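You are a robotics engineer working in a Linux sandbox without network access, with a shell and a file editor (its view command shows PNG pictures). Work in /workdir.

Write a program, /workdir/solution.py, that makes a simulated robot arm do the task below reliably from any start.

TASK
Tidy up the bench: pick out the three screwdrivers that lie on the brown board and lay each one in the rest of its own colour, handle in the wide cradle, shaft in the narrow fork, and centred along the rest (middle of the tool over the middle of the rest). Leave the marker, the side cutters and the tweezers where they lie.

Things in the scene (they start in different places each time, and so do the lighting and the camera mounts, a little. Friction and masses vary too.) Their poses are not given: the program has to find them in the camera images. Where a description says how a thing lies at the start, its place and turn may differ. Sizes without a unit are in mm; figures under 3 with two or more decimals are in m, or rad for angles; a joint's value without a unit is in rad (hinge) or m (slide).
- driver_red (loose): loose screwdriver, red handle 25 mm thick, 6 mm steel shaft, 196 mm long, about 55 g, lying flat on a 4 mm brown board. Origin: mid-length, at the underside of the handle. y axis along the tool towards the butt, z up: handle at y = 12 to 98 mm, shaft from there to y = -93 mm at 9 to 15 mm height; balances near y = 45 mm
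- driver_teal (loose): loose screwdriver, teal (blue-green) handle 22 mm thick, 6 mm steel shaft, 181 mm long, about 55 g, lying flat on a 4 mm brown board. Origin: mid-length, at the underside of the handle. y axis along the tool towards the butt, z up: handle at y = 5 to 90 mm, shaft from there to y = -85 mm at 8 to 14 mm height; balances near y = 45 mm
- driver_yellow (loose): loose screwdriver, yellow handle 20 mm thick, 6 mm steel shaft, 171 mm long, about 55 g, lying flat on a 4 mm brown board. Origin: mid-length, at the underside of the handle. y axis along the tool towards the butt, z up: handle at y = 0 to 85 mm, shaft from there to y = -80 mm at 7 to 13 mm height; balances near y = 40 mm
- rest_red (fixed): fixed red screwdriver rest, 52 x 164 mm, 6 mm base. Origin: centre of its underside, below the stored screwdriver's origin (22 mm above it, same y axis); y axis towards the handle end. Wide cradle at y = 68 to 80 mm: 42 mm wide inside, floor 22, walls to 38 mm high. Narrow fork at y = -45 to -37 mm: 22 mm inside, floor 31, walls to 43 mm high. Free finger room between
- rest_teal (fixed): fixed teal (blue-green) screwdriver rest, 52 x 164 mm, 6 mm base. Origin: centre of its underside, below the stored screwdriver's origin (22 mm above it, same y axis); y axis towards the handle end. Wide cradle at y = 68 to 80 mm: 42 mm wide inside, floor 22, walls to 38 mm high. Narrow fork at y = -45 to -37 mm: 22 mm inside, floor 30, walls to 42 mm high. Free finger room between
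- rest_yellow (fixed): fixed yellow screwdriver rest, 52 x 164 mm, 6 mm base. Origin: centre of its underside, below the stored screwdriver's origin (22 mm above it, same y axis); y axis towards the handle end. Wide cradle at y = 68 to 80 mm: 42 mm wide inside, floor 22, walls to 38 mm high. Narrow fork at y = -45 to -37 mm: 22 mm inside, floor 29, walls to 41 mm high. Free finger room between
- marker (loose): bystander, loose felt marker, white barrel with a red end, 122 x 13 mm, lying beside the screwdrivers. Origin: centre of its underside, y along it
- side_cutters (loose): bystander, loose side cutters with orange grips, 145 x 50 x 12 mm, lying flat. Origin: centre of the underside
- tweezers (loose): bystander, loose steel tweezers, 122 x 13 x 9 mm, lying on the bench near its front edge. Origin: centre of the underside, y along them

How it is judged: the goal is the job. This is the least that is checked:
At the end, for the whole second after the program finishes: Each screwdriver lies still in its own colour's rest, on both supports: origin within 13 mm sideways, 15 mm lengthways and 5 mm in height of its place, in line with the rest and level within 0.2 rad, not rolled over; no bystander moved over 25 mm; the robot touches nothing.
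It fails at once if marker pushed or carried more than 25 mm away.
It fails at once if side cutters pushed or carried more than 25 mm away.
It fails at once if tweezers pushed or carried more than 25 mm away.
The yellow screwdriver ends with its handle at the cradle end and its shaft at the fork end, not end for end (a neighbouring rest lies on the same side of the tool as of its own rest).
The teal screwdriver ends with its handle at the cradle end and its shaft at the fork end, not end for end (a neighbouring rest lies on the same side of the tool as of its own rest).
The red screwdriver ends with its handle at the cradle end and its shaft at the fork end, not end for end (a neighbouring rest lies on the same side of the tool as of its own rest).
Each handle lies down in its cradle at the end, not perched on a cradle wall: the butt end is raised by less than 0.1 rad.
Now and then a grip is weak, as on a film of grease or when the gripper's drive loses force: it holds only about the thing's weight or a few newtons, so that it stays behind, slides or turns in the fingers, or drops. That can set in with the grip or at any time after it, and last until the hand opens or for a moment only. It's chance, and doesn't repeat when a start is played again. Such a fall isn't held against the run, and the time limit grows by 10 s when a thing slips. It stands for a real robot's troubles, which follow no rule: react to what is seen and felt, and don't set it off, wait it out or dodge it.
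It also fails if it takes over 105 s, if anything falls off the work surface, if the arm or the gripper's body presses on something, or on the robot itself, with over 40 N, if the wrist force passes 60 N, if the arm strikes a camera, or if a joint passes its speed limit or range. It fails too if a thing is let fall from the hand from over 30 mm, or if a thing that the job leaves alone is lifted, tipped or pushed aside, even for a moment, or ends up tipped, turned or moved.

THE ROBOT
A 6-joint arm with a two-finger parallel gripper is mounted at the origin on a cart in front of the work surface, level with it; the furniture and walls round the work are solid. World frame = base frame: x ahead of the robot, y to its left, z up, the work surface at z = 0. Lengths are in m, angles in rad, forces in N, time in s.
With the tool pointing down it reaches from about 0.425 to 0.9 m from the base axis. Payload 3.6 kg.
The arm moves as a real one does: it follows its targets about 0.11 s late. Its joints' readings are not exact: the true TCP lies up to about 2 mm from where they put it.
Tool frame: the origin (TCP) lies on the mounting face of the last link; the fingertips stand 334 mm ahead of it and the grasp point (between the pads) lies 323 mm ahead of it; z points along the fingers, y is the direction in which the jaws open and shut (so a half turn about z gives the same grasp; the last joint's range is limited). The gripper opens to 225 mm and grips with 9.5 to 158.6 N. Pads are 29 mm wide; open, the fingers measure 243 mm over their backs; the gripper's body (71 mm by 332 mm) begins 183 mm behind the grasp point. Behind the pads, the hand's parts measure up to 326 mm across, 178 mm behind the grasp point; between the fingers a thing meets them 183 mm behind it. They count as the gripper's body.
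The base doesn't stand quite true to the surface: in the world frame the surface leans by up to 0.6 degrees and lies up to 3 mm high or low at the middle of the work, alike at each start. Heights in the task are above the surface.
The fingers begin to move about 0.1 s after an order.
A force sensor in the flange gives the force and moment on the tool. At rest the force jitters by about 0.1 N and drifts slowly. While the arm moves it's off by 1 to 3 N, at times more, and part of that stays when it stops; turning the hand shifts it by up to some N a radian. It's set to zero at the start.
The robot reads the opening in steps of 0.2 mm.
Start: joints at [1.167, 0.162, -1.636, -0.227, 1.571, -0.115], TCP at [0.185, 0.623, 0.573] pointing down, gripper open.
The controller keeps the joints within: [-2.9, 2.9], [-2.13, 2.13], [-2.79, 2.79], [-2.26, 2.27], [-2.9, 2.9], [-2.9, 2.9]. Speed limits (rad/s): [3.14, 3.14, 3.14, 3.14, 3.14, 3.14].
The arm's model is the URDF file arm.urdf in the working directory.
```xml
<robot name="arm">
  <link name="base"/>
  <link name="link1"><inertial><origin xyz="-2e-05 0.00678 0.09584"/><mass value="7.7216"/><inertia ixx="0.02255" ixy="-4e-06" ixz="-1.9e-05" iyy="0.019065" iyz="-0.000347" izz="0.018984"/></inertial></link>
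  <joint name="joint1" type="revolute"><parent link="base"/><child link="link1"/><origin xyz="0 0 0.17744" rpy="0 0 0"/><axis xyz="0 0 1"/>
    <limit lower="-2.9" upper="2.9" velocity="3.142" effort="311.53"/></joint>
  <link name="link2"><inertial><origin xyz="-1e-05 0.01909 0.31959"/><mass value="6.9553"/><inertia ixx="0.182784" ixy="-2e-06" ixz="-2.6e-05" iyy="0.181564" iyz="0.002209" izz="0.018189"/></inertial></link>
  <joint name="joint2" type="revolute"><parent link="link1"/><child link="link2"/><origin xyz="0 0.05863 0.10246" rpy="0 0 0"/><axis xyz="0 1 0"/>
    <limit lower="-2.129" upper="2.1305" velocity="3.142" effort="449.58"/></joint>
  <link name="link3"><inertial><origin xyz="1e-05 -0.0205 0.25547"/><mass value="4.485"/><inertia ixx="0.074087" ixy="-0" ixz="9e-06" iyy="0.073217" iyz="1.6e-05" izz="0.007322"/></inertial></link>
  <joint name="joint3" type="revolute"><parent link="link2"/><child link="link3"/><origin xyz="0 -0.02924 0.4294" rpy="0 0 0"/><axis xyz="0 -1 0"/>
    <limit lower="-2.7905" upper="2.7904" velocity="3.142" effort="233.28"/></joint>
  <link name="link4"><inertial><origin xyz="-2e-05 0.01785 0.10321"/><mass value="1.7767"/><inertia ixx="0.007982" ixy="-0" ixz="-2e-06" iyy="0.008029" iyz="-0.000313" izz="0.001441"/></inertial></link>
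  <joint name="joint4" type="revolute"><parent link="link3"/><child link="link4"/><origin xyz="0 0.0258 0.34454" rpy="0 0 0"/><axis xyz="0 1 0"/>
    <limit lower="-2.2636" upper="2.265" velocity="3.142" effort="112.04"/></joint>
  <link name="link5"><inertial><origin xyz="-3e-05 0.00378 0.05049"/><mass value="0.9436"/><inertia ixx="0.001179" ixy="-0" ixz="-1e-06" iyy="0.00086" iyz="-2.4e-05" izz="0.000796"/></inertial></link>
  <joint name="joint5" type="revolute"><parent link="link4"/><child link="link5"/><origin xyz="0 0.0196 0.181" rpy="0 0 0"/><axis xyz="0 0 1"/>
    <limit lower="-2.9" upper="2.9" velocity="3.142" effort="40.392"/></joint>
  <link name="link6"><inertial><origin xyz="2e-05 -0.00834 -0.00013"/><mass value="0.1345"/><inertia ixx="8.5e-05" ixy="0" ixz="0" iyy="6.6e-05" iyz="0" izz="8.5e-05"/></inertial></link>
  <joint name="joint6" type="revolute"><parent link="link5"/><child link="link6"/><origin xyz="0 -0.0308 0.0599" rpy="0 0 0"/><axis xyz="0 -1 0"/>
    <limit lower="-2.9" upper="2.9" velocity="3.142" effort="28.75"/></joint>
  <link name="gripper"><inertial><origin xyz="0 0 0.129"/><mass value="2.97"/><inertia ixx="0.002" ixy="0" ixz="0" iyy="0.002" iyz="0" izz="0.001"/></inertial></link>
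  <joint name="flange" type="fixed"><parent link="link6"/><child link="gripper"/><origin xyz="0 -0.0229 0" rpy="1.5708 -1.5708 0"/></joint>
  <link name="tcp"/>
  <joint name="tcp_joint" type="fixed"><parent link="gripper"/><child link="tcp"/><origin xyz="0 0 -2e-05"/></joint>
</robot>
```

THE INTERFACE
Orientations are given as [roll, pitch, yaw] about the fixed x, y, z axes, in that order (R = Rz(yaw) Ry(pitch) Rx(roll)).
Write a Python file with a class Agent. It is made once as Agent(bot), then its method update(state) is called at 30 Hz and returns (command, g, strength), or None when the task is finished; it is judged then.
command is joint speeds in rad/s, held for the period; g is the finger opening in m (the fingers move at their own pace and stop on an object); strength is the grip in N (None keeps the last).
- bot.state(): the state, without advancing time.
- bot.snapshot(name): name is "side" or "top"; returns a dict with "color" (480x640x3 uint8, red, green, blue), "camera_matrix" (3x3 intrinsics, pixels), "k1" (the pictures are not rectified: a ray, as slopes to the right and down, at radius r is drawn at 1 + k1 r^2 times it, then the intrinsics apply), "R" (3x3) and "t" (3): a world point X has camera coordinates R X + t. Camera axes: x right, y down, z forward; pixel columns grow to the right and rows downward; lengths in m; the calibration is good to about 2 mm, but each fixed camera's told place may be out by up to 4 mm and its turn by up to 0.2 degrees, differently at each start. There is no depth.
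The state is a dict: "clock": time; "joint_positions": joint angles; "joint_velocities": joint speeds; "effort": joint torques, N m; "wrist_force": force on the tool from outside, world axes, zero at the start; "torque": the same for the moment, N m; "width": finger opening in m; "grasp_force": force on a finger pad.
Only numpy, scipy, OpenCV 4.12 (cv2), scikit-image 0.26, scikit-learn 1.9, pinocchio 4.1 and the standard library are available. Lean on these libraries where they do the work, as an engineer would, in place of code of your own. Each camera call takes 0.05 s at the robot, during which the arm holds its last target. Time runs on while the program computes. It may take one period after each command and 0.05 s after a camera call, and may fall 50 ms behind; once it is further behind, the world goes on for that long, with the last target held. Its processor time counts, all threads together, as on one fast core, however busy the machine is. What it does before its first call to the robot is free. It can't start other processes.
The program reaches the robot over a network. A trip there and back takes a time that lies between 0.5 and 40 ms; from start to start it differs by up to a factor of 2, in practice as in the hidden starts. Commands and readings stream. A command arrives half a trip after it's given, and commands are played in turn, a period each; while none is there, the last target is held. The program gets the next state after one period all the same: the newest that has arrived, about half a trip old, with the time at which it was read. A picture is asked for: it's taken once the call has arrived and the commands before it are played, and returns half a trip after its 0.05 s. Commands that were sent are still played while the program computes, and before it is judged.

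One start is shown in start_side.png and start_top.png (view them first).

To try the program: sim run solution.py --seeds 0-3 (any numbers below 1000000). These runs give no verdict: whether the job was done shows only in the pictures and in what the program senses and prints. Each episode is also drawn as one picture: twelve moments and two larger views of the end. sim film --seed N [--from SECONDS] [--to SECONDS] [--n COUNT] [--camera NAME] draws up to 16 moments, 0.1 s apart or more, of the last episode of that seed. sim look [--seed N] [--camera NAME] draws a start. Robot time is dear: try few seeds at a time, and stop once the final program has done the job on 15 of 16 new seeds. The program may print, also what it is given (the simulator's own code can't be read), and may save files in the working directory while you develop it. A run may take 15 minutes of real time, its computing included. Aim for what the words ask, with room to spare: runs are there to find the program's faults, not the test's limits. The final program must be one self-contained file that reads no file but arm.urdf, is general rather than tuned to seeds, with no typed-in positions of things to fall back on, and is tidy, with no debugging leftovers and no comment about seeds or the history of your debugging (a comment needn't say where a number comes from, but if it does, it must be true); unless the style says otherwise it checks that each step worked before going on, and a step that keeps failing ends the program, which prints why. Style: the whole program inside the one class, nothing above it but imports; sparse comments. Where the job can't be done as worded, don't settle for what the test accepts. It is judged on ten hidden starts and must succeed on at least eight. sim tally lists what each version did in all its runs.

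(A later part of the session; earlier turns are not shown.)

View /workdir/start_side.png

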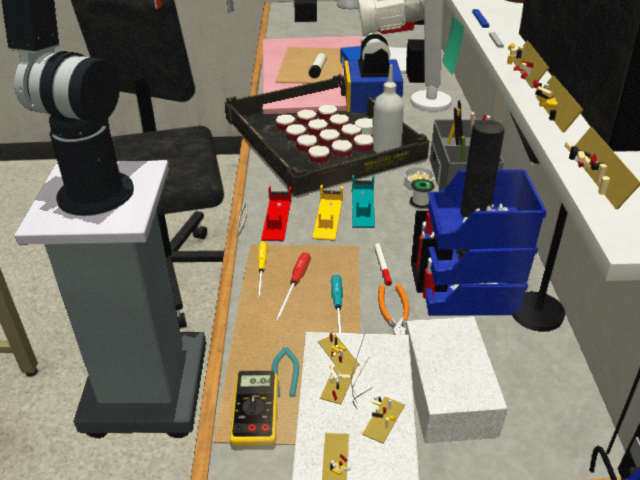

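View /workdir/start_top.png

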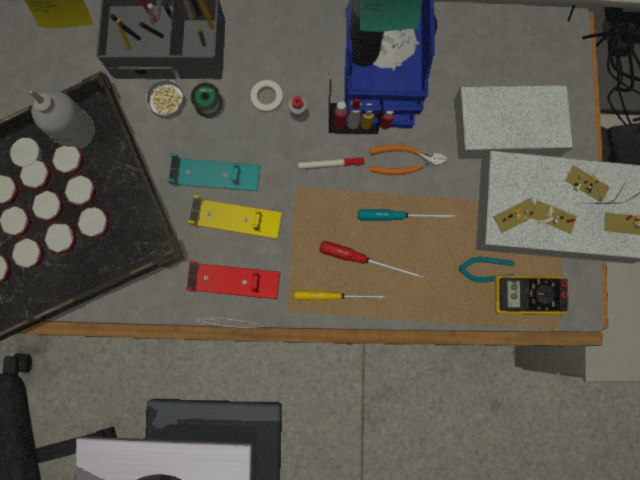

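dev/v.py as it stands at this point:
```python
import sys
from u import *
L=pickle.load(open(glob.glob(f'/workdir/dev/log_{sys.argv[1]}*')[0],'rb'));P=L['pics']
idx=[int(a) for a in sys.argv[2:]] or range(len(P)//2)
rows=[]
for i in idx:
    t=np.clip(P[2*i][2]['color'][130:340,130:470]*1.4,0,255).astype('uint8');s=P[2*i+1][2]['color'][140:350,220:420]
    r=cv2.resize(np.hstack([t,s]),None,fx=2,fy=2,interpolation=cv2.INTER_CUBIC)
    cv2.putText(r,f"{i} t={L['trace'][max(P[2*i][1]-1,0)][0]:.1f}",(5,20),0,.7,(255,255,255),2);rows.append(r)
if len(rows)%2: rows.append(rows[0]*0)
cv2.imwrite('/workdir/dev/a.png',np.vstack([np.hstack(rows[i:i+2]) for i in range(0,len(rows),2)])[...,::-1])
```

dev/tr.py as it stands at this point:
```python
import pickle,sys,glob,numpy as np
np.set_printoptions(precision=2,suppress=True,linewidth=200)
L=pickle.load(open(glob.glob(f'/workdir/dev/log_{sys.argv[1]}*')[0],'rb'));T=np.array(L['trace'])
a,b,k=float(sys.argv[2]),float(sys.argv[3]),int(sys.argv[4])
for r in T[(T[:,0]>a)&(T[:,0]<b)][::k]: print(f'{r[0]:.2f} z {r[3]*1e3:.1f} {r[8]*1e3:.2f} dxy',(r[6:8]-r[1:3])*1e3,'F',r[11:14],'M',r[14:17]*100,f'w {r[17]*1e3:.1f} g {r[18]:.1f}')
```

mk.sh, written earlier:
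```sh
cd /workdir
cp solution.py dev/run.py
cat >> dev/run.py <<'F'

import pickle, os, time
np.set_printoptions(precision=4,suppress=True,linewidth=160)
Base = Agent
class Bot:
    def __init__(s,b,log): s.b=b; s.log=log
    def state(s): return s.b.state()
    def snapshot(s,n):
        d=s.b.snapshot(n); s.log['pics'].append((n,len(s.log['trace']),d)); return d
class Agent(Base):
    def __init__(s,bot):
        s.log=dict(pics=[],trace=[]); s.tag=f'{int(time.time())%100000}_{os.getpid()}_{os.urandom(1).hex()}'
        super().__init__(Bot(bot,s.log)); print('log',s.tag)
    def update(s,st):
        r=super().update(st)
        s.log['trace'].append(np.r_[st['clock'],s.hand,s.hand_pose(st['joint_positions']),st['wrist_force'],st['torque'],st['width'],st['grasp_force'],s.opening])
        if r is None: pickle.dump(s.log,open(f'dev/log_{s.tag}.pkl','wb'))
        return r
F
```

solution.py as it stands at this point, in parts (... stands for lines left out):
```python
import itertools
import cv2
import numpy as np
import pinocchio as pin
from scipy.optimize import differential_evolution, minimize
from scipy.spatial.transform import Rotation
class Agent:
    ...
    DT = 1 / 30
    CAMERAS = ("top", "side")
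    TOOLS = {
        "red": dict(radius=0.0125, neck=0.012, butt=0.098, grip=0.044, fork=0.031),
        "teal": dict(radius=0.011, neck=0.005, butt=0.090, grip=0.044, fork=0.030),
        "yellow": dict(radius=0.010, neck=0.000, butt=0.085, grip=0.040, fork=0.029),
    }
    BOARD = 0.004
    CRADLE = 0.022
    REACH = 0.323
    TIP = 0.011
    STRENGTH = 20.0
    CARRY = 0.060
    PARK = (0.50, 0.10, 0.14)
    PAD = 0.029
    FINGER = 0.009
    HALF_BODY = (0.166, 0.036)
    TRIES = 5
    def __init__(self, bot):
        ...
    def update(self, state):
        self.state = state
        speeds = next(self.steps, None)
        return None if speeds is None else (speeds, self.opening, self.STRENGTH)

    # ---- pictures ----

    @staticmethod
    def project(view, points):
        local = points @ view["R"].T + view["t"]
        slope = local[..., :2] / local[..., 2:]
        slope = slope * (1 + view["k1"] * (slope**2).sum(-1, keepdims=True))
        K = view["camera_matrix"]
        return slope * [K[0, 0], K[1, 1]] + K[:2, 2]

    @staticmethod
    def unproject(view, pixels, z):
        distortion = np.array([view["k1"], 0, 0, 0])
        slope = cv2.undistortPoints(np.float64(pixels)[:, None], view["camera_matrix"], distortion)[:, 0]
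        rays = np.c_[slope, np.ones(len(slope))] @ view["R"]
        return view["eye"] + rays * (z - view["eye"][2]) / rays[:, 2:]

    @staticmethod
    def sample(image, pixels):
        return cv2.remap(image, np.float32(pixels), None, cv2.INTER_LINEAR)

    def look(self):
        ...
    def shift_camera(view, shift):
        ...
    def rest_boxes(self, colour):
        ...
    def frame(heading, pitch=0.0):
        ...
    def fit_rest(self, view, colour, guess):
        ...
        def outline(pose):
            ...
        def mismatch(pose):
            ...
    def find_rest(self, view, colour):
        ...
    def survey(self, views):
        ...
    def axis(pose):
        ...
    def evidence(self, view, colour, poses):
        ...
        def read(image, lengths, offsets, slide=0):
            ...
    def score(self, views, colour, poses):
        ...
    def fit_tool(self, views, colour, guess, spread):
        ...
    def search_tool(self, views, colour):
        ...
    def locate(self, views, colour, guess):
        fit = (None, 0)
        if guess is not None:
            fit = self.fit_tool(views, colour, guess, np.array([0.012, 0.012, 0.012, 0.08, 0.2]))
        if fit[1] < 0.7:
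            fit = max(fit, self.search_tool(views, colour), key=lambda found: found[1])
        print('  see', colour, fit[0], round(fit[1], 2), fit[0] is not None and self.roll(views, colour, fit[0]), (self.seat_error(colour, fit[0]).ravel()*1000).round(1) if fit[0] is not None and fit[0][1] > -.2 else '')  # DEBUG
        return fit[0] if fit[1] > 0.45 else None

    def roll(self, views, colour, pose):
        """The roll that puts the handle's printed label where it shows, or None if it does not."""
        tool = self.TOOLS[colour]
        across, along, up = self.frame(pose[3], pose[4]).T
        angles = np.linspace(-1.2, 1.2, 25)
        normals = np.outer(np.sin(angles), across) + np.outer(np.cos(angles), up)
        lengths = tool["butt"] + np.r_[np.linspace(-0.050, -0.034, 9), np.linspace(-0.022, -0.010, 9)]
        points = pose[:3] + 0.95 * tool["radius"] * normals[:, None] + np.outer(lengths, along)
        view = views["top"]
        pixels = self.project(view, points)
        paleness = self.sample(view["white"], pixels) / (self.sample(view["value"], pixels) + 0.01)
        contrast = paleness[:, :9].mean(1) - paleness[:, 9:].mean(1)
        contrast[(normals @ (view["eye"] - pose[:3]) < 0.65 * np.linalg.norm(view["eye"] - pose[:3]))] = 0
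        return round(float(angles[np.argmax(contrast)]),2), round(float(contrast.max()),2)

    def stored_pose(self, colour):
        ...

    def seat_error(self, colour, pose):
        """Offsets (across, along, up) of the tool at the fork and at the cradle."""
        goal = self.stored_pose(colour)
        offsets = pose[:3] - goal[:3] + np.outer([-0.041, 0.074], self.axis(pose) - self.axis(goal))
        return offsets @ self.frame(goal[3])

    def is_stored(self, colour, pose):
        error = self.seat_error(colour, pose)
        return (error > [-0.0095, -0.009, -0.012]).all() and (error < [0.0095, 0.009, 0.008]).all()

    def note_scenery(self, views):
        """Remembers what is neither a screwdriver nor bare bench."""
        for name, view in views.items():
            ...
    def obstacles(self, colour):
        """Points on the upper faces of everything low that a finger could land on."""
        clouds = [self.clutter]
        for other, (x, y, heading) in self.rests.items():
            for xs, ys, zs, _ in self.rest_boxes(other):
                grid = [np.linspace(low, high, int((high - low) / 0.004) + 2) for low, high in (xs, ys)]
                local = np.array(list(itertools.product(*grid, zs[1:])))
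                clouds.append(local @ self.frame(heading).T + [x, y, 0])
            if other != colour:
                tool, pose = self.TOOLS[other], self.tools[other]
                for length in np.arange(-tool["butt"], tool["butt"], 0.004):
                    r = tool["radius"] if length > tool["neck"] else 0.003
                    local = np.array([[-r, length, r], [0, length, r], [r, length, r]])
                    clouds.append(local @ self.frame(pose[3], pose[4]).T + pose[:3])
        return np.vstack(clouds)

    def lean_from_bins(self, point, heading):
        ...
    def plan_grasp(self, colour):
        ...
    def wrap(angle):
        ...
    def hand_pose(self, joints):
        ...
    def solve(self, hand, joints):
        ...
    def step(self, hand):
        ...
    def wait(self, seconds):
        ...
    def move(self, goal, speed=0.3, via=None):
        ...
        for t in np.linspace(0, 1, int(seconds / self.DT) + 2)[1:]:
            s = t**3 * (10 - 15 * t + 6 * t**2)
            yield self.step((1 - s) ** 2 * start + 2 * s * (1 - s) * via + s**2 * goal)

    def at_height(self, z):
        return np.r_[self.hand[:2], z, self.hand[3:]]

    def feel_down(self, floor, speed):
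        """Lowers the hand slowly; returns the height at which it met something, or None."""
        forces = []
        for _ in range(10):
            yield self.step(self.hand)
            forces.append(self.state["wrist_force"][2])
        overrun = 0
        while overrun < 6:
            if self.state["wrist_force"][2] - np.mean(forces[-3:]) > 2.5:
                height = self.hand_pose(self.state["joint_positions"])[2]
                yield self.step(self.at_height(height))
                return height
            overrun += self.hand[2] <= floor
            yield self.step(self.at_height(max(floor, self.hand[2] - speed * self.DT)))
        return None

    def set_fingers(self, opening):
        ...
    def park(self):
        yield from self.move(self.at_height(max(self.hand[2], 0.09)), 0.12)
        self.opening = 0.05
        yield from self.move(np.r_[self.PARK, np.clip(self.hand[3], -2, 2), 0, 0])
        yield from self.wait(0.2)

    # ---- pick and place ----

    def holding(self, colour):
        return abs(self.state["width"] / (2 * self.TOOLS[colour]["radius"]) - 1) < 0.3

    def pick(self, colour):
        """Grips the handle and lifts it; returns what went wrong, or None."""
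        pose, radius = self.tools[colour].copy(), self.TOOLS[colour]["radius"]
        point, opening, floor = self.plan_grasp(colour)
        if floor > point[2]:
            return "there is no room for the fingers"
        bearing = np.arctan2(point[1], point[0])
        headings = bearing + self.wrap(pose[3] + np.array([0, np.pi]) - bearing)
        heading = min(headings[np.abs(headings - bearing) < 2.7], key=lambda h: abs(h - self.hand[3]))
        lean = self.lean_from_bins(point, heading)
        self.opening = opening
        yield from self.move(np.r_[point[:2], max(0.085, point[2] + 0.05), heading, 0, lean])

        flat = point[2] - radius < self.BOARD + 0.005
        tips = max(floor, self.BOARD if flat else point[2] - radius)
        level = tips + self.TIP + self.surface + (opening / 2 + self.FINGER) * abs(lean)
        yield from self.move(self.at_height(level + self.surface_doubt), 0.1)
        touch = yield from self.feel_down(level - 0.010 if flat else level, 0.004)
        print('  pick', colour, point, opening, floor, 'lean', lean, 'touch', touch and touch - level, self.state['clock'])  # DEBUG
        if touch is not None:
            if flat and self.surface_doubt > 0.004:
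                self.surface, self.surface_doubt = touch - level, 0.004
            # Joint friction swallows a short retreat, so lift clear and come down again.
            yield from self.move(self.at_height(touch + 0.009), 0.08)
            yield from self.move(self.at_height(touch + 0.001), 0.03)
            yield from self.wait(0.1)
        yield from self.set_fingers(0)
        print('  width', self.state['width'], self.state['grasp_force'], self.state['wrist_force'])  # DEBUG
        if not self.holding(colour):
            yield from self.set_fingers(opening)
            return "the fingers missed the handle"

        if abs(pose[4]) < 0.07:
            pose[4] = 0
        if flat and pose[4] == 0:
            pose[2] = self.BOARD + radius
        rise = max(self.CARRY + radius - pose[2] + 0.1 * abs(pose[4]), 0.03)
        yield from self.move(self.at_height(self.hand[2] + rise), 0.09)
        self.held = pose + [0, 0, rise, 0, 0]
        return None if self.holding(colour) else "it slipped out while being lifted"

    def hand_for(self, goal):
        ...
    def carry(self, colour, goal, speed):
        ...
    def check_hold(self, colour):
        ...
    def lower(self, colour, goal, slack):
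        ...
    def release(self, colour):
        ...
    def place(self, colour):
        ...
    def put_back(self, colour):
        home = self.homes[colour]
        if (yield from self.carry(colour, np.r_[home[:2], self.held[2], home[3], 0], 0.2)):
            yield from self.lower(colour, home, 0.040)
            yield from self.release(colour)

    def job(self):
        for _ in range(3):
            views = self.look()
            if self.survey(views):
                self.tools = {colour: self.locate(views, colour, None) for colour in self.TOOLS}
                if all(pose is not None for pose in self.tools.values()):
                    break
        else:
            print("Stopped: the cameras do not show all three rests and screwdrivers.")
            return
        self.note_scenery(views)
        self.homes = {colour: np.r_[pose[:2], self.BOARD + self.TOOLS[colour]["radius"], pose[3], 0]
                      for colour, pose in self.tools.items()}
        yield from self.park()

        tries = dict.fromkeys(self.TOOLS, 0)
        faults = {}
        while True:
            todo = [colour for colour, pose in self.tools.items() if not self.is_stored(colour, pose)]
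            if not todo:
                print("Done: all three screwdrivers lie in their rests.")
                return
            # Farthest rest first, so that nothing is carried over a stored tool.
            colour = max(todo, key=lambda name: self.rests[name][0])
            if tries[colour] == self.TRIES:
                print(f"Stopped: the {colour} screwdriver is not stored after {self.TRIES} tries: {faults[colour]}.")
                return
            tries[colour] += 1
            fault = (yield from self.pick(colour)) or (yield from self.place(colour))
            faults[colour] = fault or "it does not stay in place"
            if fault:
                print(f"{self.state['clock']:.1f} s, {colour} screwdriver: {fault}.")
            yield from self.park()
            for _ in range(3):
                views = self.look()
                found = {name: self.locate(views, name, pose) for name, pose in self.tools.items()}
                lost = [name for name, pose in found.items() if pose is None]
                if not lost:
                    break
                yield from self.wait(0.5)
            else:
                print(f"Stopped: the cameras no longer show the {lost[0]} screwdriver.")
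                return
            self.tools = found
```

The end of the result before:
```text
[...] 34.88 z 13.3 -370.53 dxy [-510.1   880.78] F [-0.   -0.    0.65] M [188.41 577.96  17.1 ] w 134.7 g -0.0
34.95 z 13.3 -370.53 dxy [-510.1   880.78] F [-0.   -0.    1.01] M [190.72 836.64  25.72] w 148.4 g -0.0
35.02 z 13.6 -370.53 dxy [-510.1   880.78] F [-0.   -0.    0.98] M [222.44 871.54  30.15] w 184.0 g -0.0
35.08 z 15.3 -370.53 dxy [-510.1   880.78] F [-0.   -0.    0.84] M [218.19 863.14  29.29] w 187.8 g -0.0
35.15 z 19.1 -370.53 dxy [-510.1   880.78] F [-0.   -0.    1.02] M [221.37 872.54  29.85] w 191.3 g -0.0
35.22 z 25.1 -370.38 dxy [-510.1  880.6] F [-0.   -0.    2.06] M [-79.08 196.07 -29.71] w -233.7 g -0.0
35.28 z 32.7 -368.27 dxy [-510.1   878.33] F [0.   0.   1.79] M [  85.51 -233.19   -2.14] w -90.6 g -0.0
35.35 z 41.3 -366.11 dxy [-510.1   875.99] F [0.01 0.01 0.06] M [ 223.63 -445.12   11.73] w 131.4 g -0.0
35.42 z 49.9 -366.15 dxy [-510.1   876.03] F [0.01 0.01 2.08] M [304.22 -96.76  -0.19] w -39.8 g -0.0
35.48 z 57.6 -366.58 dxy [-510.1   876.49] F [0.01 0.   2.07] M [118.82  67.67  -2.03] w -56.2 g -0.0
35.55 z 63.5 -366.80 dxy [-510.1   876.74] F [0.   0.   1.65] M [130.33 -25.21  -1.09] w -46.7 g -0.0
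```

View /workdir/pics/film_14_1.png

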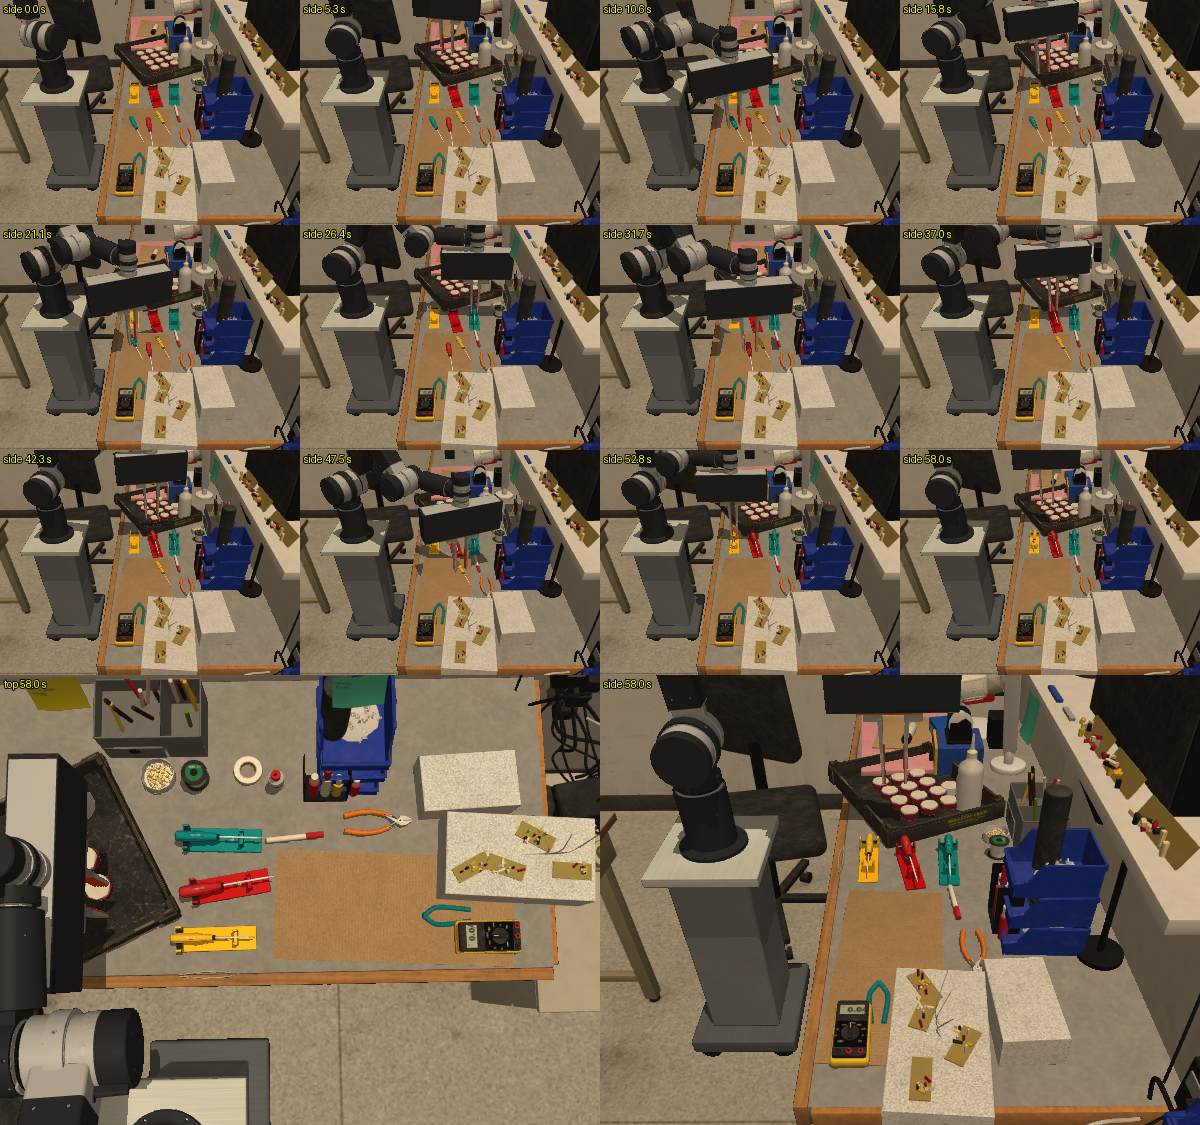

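```bash
cd /workdir; sed -i 's/r\[8\]/r[9]/; s/r\[6:8\]/r[7:9]/; s/r\[11:14\]/r[13:16]/; s/r\[14:17\]/r[16:19]/; s/r\[17\]/r[19]/; s/r\[18\]/r[20]/' dev/tr.py
python - <<'E'
s=open('solution.py').read()
def rep(a,b):
    global s
    assert s.count(a)==1,a
    s=s.replace(a,b)
rep('''"""The roll that puts the handle's printed label where it shows, or None if it does not."""''','''"""The tool's roll, read from the label on top of its handle; pi if that is out of sight."""''')
rep('''        contrast[(normals @ (view["eye"] - pose[:3]) < 0.65 * np.linalg.norm(view["eye"] - pose[:3]))] = 0
        return round(float(angles[np.argmax(contrast)]),2), round(float(contrast.max()),2)
''','''        sight = view["eye"] - pose[:3]
        contrast[normals @ sight < 0.5 * np.linalg.norm(sight)] = 0
        print('  roll', colour, angles[np.argmax(contrast)].round(2), contrast.max().round(2))  # DEBUG
        return angles[np.argmax(contrast)] if contrast.max() > 0.07 else np.pi
''')
rep("fit[0] is not None and self.roll(views, colour, fit[0]), ","")
rep("def is_stored(self, colour, pose):\n        error = self.seat_error(colour, pose)","def is_seated(self, colour):\n        error = self.seat_error(colour, self.tools[colour])")
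rep("        clouds = [self.clutter]\n","        clouds = [self.clutter + [0, 0, 0.06]]\n")
rep('''"""Points on the upper faces of everything low that a finger could land on."""''','''"""Points that a finger could land on; things to be left alone are marked too high to touch."""''')
rep('''    def feel_down(self''','''    @staticmethod
    def drawn_back(hand, rise):
        """The hand pose raised along its own fingers."""
        up = Rotation.from_euler("xyz", [hand[5], -hand[4], hand[3]]).apply([0, 0, 1])
        return hand + np.r_[rise * up / up[2], 0, 0, 0]

    def feel_down(self''')
rep('''        yield from self.move(self.at_height(max(self.hand[2], 0.09)), 0.12)
''','''        yield from self.move(self.drawn_back(self.hand, max(0.09 - self.hand[2], 0)), 0.12)
''')
a=s.index("    def pick(self, colour)"); b=s.index("        print('  pick'")
s=s[:a]+'''    def pick(self, colour, unroll):
        """Grips the handle, lifts it and rolls it back by `unroll`; returns what went wrong, or None."""
        pose, radius = self.tools[colour].copy(), self.TOOLS[colour]["radius"]
        point, opening, floor = self.plan_grasp(colour)
        if floor > point[2] + 0.025:
            return "there is no room for the fingers"
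        bearing = np.arctan2(point[1], point[0])
        headings = bearing + self.wrap(pose[3] + np.array([0, np.pi]) - bearing)
        heading = min(headings[np.abs(headings - bearing) < 2.7], key=lambda h: abs(h - self.hand[3]))
        swing = -unroll * np.cos(heading - pose[3])
        if unroll:
            # The swing is centred on a lean towards the open middle of the bench.
            lean = np.clip(2 * (0.555 - point[0]), -0.25, 0.25) * np.sin(heading) - swing / 2
        else:
            lean = self.lean_from_bins(point, heading)

        flat = point[2] - radius < 0.013
        drop = self.TIP * np.cos(lean) + (opening / 2 + self.FINGER) * abs(np.sin(lean))
        level = (self.BOARD + drop if flat else point[2]) + self.surface
        start = max(level, floor + drop + self.surface) + self.surface_doubt
        grasp = np.r_[point[:2], level, heading, 0, lean]
        self.opening = opening
        yield from self.move(self.drawn_back(grasp, max(0.085 - level, 0.06)))
        yield from self.move(self.drawn_back(grasp, start - level), 0.1)
        touch = yield from self.feel_down(level - 0.010 if flat else level, 0.004)
'''+s[b:]
rep('''            if flat and self.surface_doubt > 0.004:
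''','''            if flat and self.surface_doubt > 0.004 and abs(touch - level) < 0.008:
''')
rep('''        self.held = pose + [0, 0, rise, 0, 0]
''','''        if unroll:
            yield from self.move(self.hand + [0, 0, 0, 0, 0, swing])
        self.held = pose + [0, 0, rise, 0, 0]
''')
rep("[1, 3, 3]","[1, 2, 2]")
rep('''        tries = dict.fromkeys(self.TOOLS, 0)
''','''        tries = dict.fromkeys(self.TOOLS, 0)
        rolls = dict.fromkeys(self.TOOLS, 0)
''')
rep('''[colour for colour, pose in self.tools.items() if not self.is_stored(colour, pose)]''','''[name for name in self.TOOLS if not self.is_seated(name) or abs(rolls[name]) > 0.45]''')
rep('''            colour = max(todo, key=lambda name: self.rests[name][0])
''','''            colour = max(todo, key=lambda name: (self.plan_grasp(name)[2] < self.tools[name][2], self.rests[name][0]))
''')
rep('''            fault = (yield from self.pick(colour)) or''','''            unroll = 0.66 * np.sign(rolls[colour]) if self.is_seated(colour) else 0
            fault = (yield from self.pick(colour, unroll)) or''')
rep('''"it does not stay in place"''','''"it does not lie right in its rest"''')
rep('''            self.tools = found
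''','''            self.tools = found
            rolls = {name: self.roll(views, name, pose) for name, pose in found.items()}
''')
rep("self.lower(colour, home, 0.040)","self.lower(colour, home, 0.045)")
open('solution.py','w').write(s)
E
cat > dev/inj.sh <<'E'
# usage: inj.sh "{colour index: (dx,dy,dheading,dlean)}"  first placement of a tool is deliberately wrong
bash /workdir/dev/mk.sh; cd /workdir
cat >> dev/run.py <<F
    PLAN = $1
    n=0
    def place(s,colour):
        k=s.n; s.n+=1
        if k not in s.PLAN: return (yield from super().place(colour))
        dx,dy,dh,dl=s.PLAN[k]
        g=s.stored_pose(colour); g[:2]+=s.frame(g[3])[:2,:2]@[dx,dy]; g[3]+=dh
        g[2]+=.038
        if not (yield from s.carry(colour,g,.2)): return 'lost'
        yield from s.move(s.hand+[0,0,0,0,0,dl])
        z=yield from s.feel_down(.012,.012)
        print('INJECT',colour,s.PLAN[k],z)
        yield from s.release(colour)
        s.tools[colour]=s.stored_pose(colour)
F
E
bash dev/inj.sh "{1:(0,0,0,.6),3:(.02,0.0,0.1,0)}"; sim run dev/run.py --seeds 5
bash dev/inj.sh "{0:(-.06,-.03,1.0,0),2:(0.01,0,3.1,0)}"; sim run dev/run.py --seeds 6
```

```text
seed 5: ran (51.65 s, 2.61 s of it while the program computed)
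  peaks (forces smoothed over 0.04 s; joint_speed as a share of its limit): {'wrist_N': 14.17, 'joint_speed': 0.46}
  printed:
    log 20202_1508_80
      see red [ 0.5162 -0.433   0.0167  1.6003  0.0123] 0.81 
      see teal [ 0.5742 -0.3662  0.0146  1.7443  0.0175] 0.89 
      see yellow [ 0.4144 -0.4338  0.0133  1.2606  0.025 ] 0.85 
      pick red [ 0.5149 -0.389   0.0173] 0.047 0.0 lean -0.0 touch -0.002593703741000139 10.1833
      width 0.02343 19.950090944767 [ 0.4731 -0.8483  6.8822]
      held [-0.0003  0.0008  0.0005 -0.      0.05  ] 0.69 0.02343 14.75
      lower -0.0017674000220655323 0.02343 17.9583
      see red [ 0.6843 -0.1057  0.0323  1.4984  0.0428] 0.8 [ 1.   0.4 -3.9 -0.4  0.3  1. ]
      see teal [ 0.5743 -0.3664  0.015   1.7386  0.0118] 0.88 
      see yellow [ 0.4143 -0.434   0.0133  1.2598  0.0227] 0.86 
      roll red -0.1 0.22
      roll teal 0.0 0.42
      roll yellow -0.1 0.24
      pick yellow [ 0.4265 -0.3959  0.0142] 0.041999999999999996 0.0 lean -0.0 touch 0.0006256750623296892 24.5917
      width 0.018645 19.9972003698349 [ 0.2944 -0.5395  3.7331]
    INJECT yellow (0, 0, 0, 0.6) 0.032366153083202676
      see red [ 0.6839 -0.1058  0.0323  1.4932  0.0444] 0.8 [ 0.4  0.3 -4.  -0.4  0.2  1.1]
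      see teal [ 0.5743 -0.3663  0.0146  1.7419  0.0203] 0.89 
      see yellow [ 0.5336 -0.1254  0.0299  1.5015  0.0557] 0.76 [-5.   0.7 -4.4 -8.7  0.5  2. ]
      roll red -0.1 0.2
      roll teal 0.0 0.42
      roll yellow 0.0 0.24
      pick teal [ 0.5668 -0.323   0.0155] 0.044 0.0 lean -0.0 touch -0.000760306478620465 40.8083
      width 0.02112 19.967447519302368 [-0.4949 -0.8047  5.6997]
      held [-0.0011 -0.001   0.0002  0.0041 -0.0112] 0.63 0.02112 44.9417
      lower 0.0008005333011275734 0.02112 47.8833
      see red [ 0.6841 -0.1058  0.0322  1.4958  0.0436] 0.8 [ 0.8  0.4 -4.1 -0.3  0.3  0.9]
      see teal [ 0.4306 -0.1016  0.0319  1.3868  0.0499] 0.81 [ 1.1  2.3 -3.1  2.5  2.2  2.6]
      see yellow [ 0.5336 -0.1254  0.03    1.4992  0.0596] 0.76 [-5.2  0.7 -4.4 -8.6  0.5  2.5]
      roll red -0.1 0.21
      roll teal 0.0 0.43
      roll yellow 0.0 0.24
    Done: all three screwdrivers lie in their rests.
seed 5 drawn, picture: /workdir/pics/film_15_5.png
1 run
seed 6: ran (98.17 s, 4.5 s of it while the program computed)
  peaks (forces smoothed over 0.04 s; joint_speed as a share of its limit): {'wrist_N': 23.75, 'joint_speed': 0.57}
  printed:
    log 20239_1532_fa
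      see red [ 0.5848 -0.3377  0.0174  1.8428  0.0215] 0.83 
      see teal [ 0.4246 -0.3767  0.0167  1.3089  0.0157] 0.87 
      see yellow [ 0.5078 -0.4081  0.0148  1.3957  0.0137] 0.84 
      pick red [ 0.573  -0.2953  0.0183] 0.047 0.0 lean 0.0 touch -0.003524755121964193 10.025
      width 0.02343 19.89439845085144 [-1.8046 -0.257   6.8812]
    INJECT red (-0.06, -0.03, 1.0, 0) 0.014955007574889989
      see red [ 0.6183 -0.1407  0.0167  2.5125  0.0096] 0.82 [ -25.2  -10.6  -18.2 -121.5  -62.8  -17.1]
      see teal [ 0.4246 -0.3767  0.0167  1.3089  0.0157] 0.87 
      see yellow [ 0.5078 -0.4081  0.0148  1.3957  0.0137] 0.84 
      roll red 0.0 0.15
      roll teal -0.1 0.24
      roll yellow 0.0 0.19
      pick red [ 0.5827 -0.1148  0.0171] 0.047 0.005999999999999999 lean 0.0 touch 0.0005821016909867693 27.4917
      width 0.02343 19.926881790161133 [ 1.8397 -6.1504  4.8782]
      held [0.0042 0.0025 0.0016 0.0093 0.0471] 0.61 0.02343 31.1583
      lower -0.0018799362239249467 0.02343 34.4
      see red [ 0.6798 -0.1119  0.0317  1.5185  0.027 ] 0.8 [ 0.4  2.7 -3.9  0.5  2.6 -0.8]
      see teal [ 0.4246 -0.3765  0.0168  1.3097  0.0124] 0.87 
      see yellow [ 0.5078 -0.4081  0.0148  1.3957  0.0137] 0.84 
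      roll red -0.1 0.19
      roll teal 0.0 0.25
      roll yellow 0.0 0.17
      pick yellow [ 0.5148 -0.3688  0.0153] 0.041999999999999996 0.0 lean 0.0 touch 0.0007933535803435476 40.9083
      width 0.018645 19.995477497577667 [-3.1966 -6.2285  8.736 ]
    INJECT yellow (0.01, 0, 3.1, 0) 0.050458536428193757
      see red [ 0.6799 -0.1117  0.0315  1.5298  0.0334] 0.78 [ 0.9  2.9 -4.4 -0.2  2.8 -0.5]
      see teal [ 0.4248 -0.3765  0.0167  1.3054  0.0115] 0.87 
      see yellow [ 0.5772 -0.128   0.044  -1.4845 -0.0951] 0.48 [  16.9   76.    15.8   12.7 -153.4    4.9]
      roll red 0.0 0.2
      roll teal -0.1 0.26
      roll yellow 0.0 0.24
      pick yellow [ 0.5831 -0.1954  0.0375] 0.041999999999999996 0.005999999999999999 lean 0.0 touch None 55.875
      width 0.018645 19.998211562633514 [-1.0783 -0.108   0.6605]
      held [ 0.0044 -0.0045 -0.0023  0.0005  0.1195] 0.66 0.018645 60.7083
      lower 0.008143902364379145 0.018645 66.9
    67.4 s, yellow screwdriver: it did not sit right in the fingers.
      see red [ 0.6799 -0.1114  0.0314  1.5268  0.028 ] 0.79 [ 0.8  3.2 -4.3  0.   3.1 -1.1]
      see teal [ 0.4246 -0.3767  0.0167  1.3092  0.0149] 0.88 
      see yellow [ 0.51   -0.407   0.0155  1.4379  0.0203] 0.82 
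      roll red 0.0 0.21
      roll teal 0.0 0.25
      roll yellow 0.0 0.17
      pick yellow [ 0.5153 -0.3674  0.0163] 0.041999999999999996 0.0 lean 0.0 touch 0.000793887503803381 74.0583
      width 0.01881 19.933501482009888 [-2.8223 -6.3082  8.2719]
      held [ 0.0032  0.001  -0.0009 -0.0046 -0.0102] 0.64 0.01881 78.0583
      lower -0.00035754032620514964 0.01881 81.125
      see red [ 0.6798 -0.1118  0.0318  1.5109  0.0285] 0.78 [ 0.1  2.8 -3.9  1.1  2.7 -0.6]
      see teal [ 0.4246 -0.3767  0.0167  1.3092  0.0149] 0.88 
      see yellow [ 0.5629 -0.1227  0.029   1.7015  0.0628] 0.73 [ 2.2  1.2 -5.5  1.2  1.   1.7]
      roll red -0.1 0.19
      roll teal -0.1 0.26
      roll yellow -0.2 0.21
      pick teal [ 0.436  -0.3342  0.0174] 0.044 0.0 lean 0.0 touch 0.001155503251887069 87.375
      width 0.02112 19.991752803325653 [-2.5319 -7.1662  2.6712]
      held [ 0.0034 -0.0017  0.0018  0.0006  0.0414] 0.68 0.02112 91.175
      lower -0.0009397568542039852 0.02112 94.2833
      see red [ 0.6798 -0.1122  0.0316  1.5224  0.0452] 0.78 [ 0.5  2.5 -4.8  0.2  2.3  0.4]
      see teal [ 0.4379 -0.1248  0.0324  1.4992  0.0295] 0.78 [ 0.9  2.  -1.8  1.2  1.9  1.6]
      see yellow [ 0.5629 -0.1226  0.0291  1.7035  0.0572] 0.73 [ 2.3  1.3 -5.3  1.1  1.1  1.3]
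      roll red -0.1 0.19
      roll teal -0.1 0.3
      roll yellow -0.2 0.19
    Done: all three screwdrivers lie in their rests.
seed 6 drawn, picture: /workdir/pics/film_16_6.png
1 run
```

```bash
cd /workdir/dev; python v.py 20202 3 5; cp a.png b.png; python v.py 20239 1 4 5 9; python -c "
import cv2,numpy as np
cv2.imwrite('a.png',np.vstack([cv2.imread('b.png'),cv2.imread('a.png')]))"; python tr.py 20202 26 36 12
```

View /workdir/dev/a.png

```text
26.02 z 14.1 15.17 dxy [ 0.88 -1.04] F [ 0.29 -0.54  3.73] M [-8.05 -7.12  0.36] w 18.6 g 20.0
26.43 z 46.4 23.86 dxy [-3.33  4.02] F [ 0.75 -0.02 -3.05] M [ 1.53 -5.39  1.2 ] w 18.6 g 20.0
26.82 z 70.0 64.95 dxy [-1.65  1.98] F [-0.32 -0.64  0.86] M [-1.46 -3.84  1.3 ] w 18.6 g 20.0
27.23 z 70.0 72.14 dxy [ -0.94 -21.99] F [ 0.4  -1.87  1.23] M [-32.3   -0.7    1.28] w 18.6 g 20.0
27.62 z 70.0 70.83 dxy [-11.45 -43.01] F [-1.17 -1.73 -0.06] M [-13.7   12.32   2.36] w 18.6 g 20.0
28.02 z 70.0 70.57 dxy [-23.2  -35.71] F [-2.33  1.06  0.92] M [19.95 21.53  2.56] w 18.6 g 20.0
28.43 z 70.0 72.51 dxy [-7.02 -8.18] F [ 1.74  0.38 -0.35] M [17.61 -7.37  2.01] w 18.6 g 20.0
28.82 z 70.0 70.59 dxy [0.27 0.22] F [-1.54 -0.85 -0.2 ] M [-6.14 11.01  2.07] w 18.6 g 20.0
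29.23 z 70.0 70.01 dxy [0.81 0.62] F [ 0.3  -0.16  0.66] M [ -9.26 -62.04   3.65] w 18.6 g 20.0
29.62 z 70.0 69.90 dxy [0.75 0.67] F [ 2.83 -0.78 -0.18] M [ -22.26 -198.06    9.58] w 18.6 g 20.0
30.02 z 70.0 70.17 dxy [0.39 0.39] F [ 2.93 -1.14 -0.41] M [ -26.3  -232.4    12.19] w 18.6 g 20.0
30.43 z 68.0 70.20 dxy [ 0.36 -0.  ] F [ 2.84 -0.51  0.04] M [ -22.92 -231.08   10.9 ] w 18.6 g 20.0
30.82 z 63.2 66.60 dxy [ 1.99 -0.48] F [ 2.71 -0.98  0.34] M [ -23.51 -229.88   11.18] w 18.6 g 20.0
31.23 z 58.4 60.49 dxy [ 0.54 -0.12] F [ 2.73 -1.    0.08] M [ -24.06 -227.81   10.35] w 18.6 g 20.0
31.62 z 53.6 55.56 dxy [ 0.42 -0.09] F [ 2.72 -1.06  0.01] M [ -23.33 -229.06   10.88] w 18.6 g 20.0
32.02 z 48.8 50.74 dxy [ 0.42 -0.09] F [ 2.83 -0.68  0.32] M [ -23.14 -229.39   10.92] w 18.6 g 20.0
32.42 z 44.0 45.94 dxy [ 0.42 -0.09] F [ 2.57 -0.65 -0.1 ] M [ -24.41 -226.91   11.78] w 18.6 g 20.0
32.83 z 39.2 41.14 dxy [ 0.43 -0.09] F [ 2.8  -1.05 -0.36] M [ -23.84 -229.02   11.26] w 18.6 g 20.0
33.23 z 34.4 36.34 dxy [ 0.43 -0.1 ] F [ 3.17 -0.77 -0.03] M [ -23.61 -230.61   11.22] w 18.6 g 20.0
33.62 z 32.4 32.08 dxy [ 0.46 -0.16] F [ 1.2  -0.16  8.82] M [ 43.57 -17.9    5.75] w 18.6 g 20.0
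34.02 z 32.4 32.05 dxy [ 0.45 -0.17] F [ 3.13 -0.75  1.19] M [ -22.74 -217.9    10.93] w 37.9 g 0.0
34.42 z 58.8 41.61 dxy [-12.67   1.14] F [ 0.92 -0.43 -2.31] M [ -20.02 -223.29    9.21] w 37.9 g 0.0
34.83 z 90.0 86.43 dxy [-2.78 -1.11] F [ 4.05 -1.59  1.44] M [ -20.01 -222.31    9.96] w 37.9 g 0.0
35.23 z 97.7 90.65 dxy [  7.54 -19.26] F [ 4.55 -2.48 -1.99] M [ -42.08 -238.56   25.08] w 49.8 g 0.0
35.62 z 122.8 112.99 dxy [ 16.91 -35.81] F [ 0.47 -0.91  0.37] M [ -17.   -129.14   10.62] w 50.0 g 0.0
```

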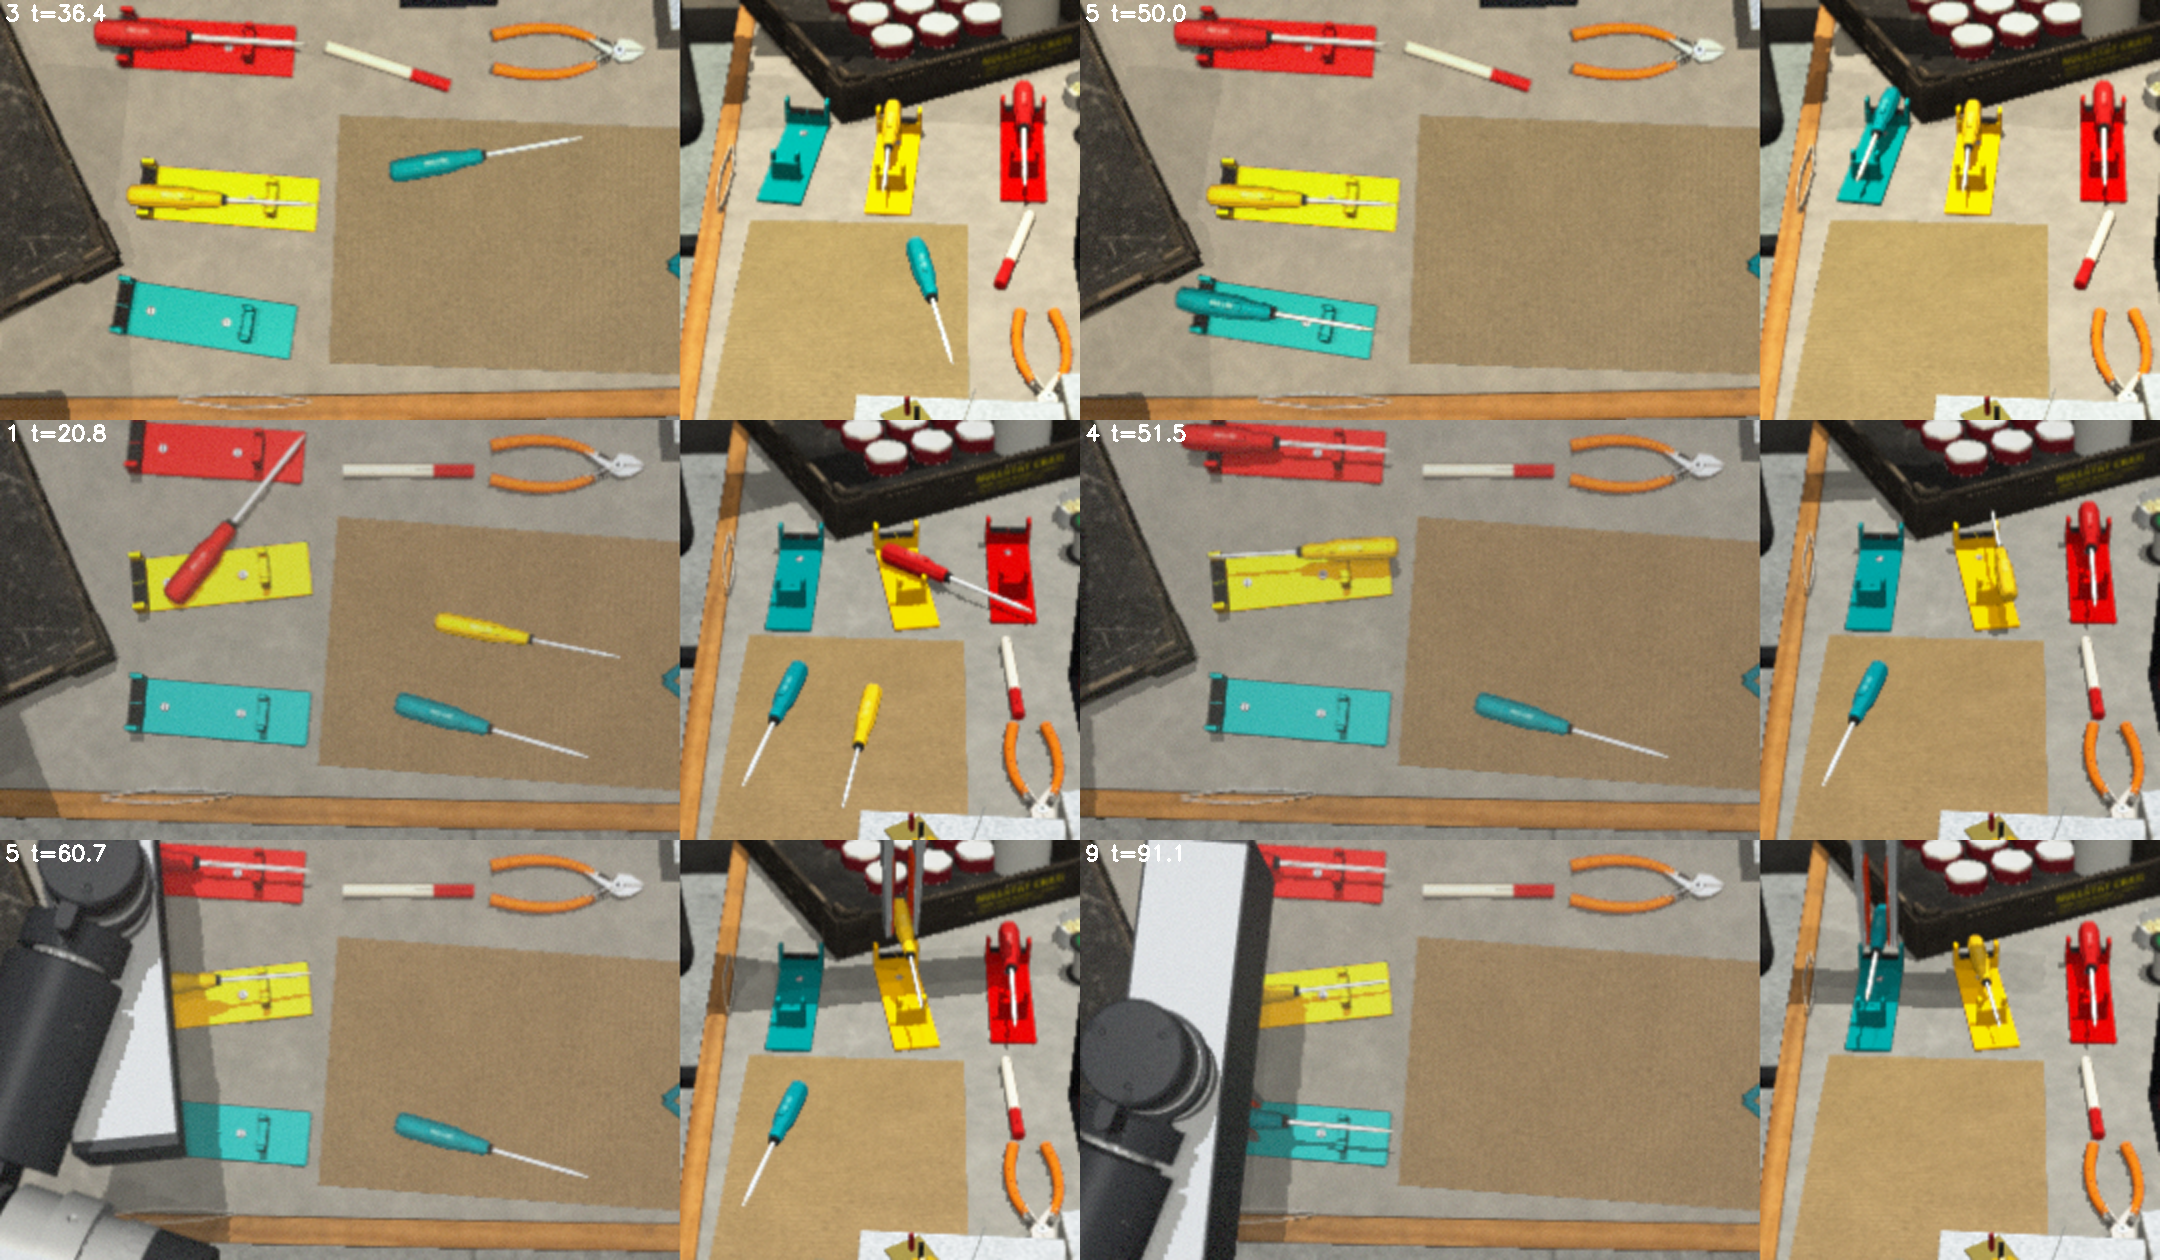

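```bash
cd /workdir; bash dev/mk.sh; cat >> dev/run.py <<'E'
    def job(s):
        v=s.look(); s.survey(v); s.tools={c:s.locate(v,c,None) for c in s.TOOLS}; s.note_scenery(v); s.homes=dict(s.tools)
        yield from s.park()
        c=sorted(s.TOOLS,key=lambda c:s.rests[c][0])[1]
        for u in (0,.85,1.05,-.85,-1.05,1.05):
            f=(yield from s.pick(c,u)) or (yield from s.place(c))
            yield from s.park(); v=s.look(); s.tools[c]=s.locate(v,c,s.tools[c]); print('SWING',u,f,s.roll(v,c,s.tools[c]))
E
sim run dev/run.py --seeds 7
```

```text
seed 7: stopped at 52.68 s: the force at the wrist passed 60 N (52.68 s, 2.41 s of it while the program computed)
  peaks (forces smoothed over 0.04 s; joint_speed as a share of its limit): {'wrist_N': 68.38, 'joint_speed': 0.71}
  printed:
    log 20348_1613_79
      see red [ 0.5529 -0.4323  0.0199  1.737  -0.0075] 0.81 
      see teal [ 0.4046 -0.4444  0.0179  1.3349  0.0134] 0.87 
      see yellow [ 0.4673 -0.4093  0.0163  1.3724  0.0179] 0.83 
      pick teal [ 0.4149 -0.4016  0.0185] 0.044 0.0 lean -0.0 touch -0.001844729603324255 10.3333
      width 0.02112 19.99185025691986 [ 0.7896 -1.1001  3.0278]
      held [ 0.0004 -0.0004  0.0022 -0.0002  0.0264] 0.64 0.02112 14.7
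      lower -0.0021047144560028402 0.02112 17.9417
      see teal [ 0.5394 -0.1185  0.0318  1.6948  0.0341] 0.8 [ 1.3  1.9 -2.6 -0.7  1.8  1.3]
      roll teal 0.0 0.4
    SWING 0 None 0.0
      pick teal [ 0.534  -0.0748  0.0333] 0.044 0.006 lean 0.46676716532270307 touch None 23.7083
      width 0.02739 17.584732180425817 [-0.0856  0.712  -0.1295]
      held [ 0.004  -0.001  -0.0002  0.0025  0.0287] 0.68 0.02739 27.175
      lower 0.0036631260255797493 0.027225 29.85
      see teal [ 0.5342 -0.12    0.0318  1.7317  0.0394] 0.79 [-2.5  1.  -2.8 -8.8  0.8  1.8]
      roll teal -0.8 0.03
    SWING 0.85 None 3.141592653589793
      pick teal [ 0.5272 -0.0766  0.0336] 0.044 0.006 lean 0.5799142818261646 touch None 35.9083
      width 0.02904 19.983864737467343 [ 0.0948  0.5042 -0.8533]
      see teal [ 0.5342 -0.1199  0.0313  1.7398  0.0375] 0.78 [-2.2  1.1 -3.3 -9.4  0.8  1.1]
      roll teal -0.5 0.02
    SWING 1.05 the fingers missed the handle 3.141592653589793
      pick teal [ 0.5268 -0.0765  0.0329] 0.044 0.006 lean -0.3694449632928506 touch None 42.3167
      width 0.02739 19.942242945430735 [-1.6145  0.4323  0.6587]
      held [-0.0041 -0.0007  0.0019  0.0088  0.0072] 0.52 0.025079999999999998 45.7833
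      lower 0.003398905875175398 0.025079999999999998 48.4583
      see teal [ 0.5354 -0.1203  0.0317  1.7197  0.0341] 0.78 [-1.9  0.5 -2.7 -6.7  0.3  1.2]
      roll teal -1.0 0.03
    SWING -0.85 None 3.141592653589793
seed 7 drawn, picture: /workdir/pics/film_17_7.png
1 run
```

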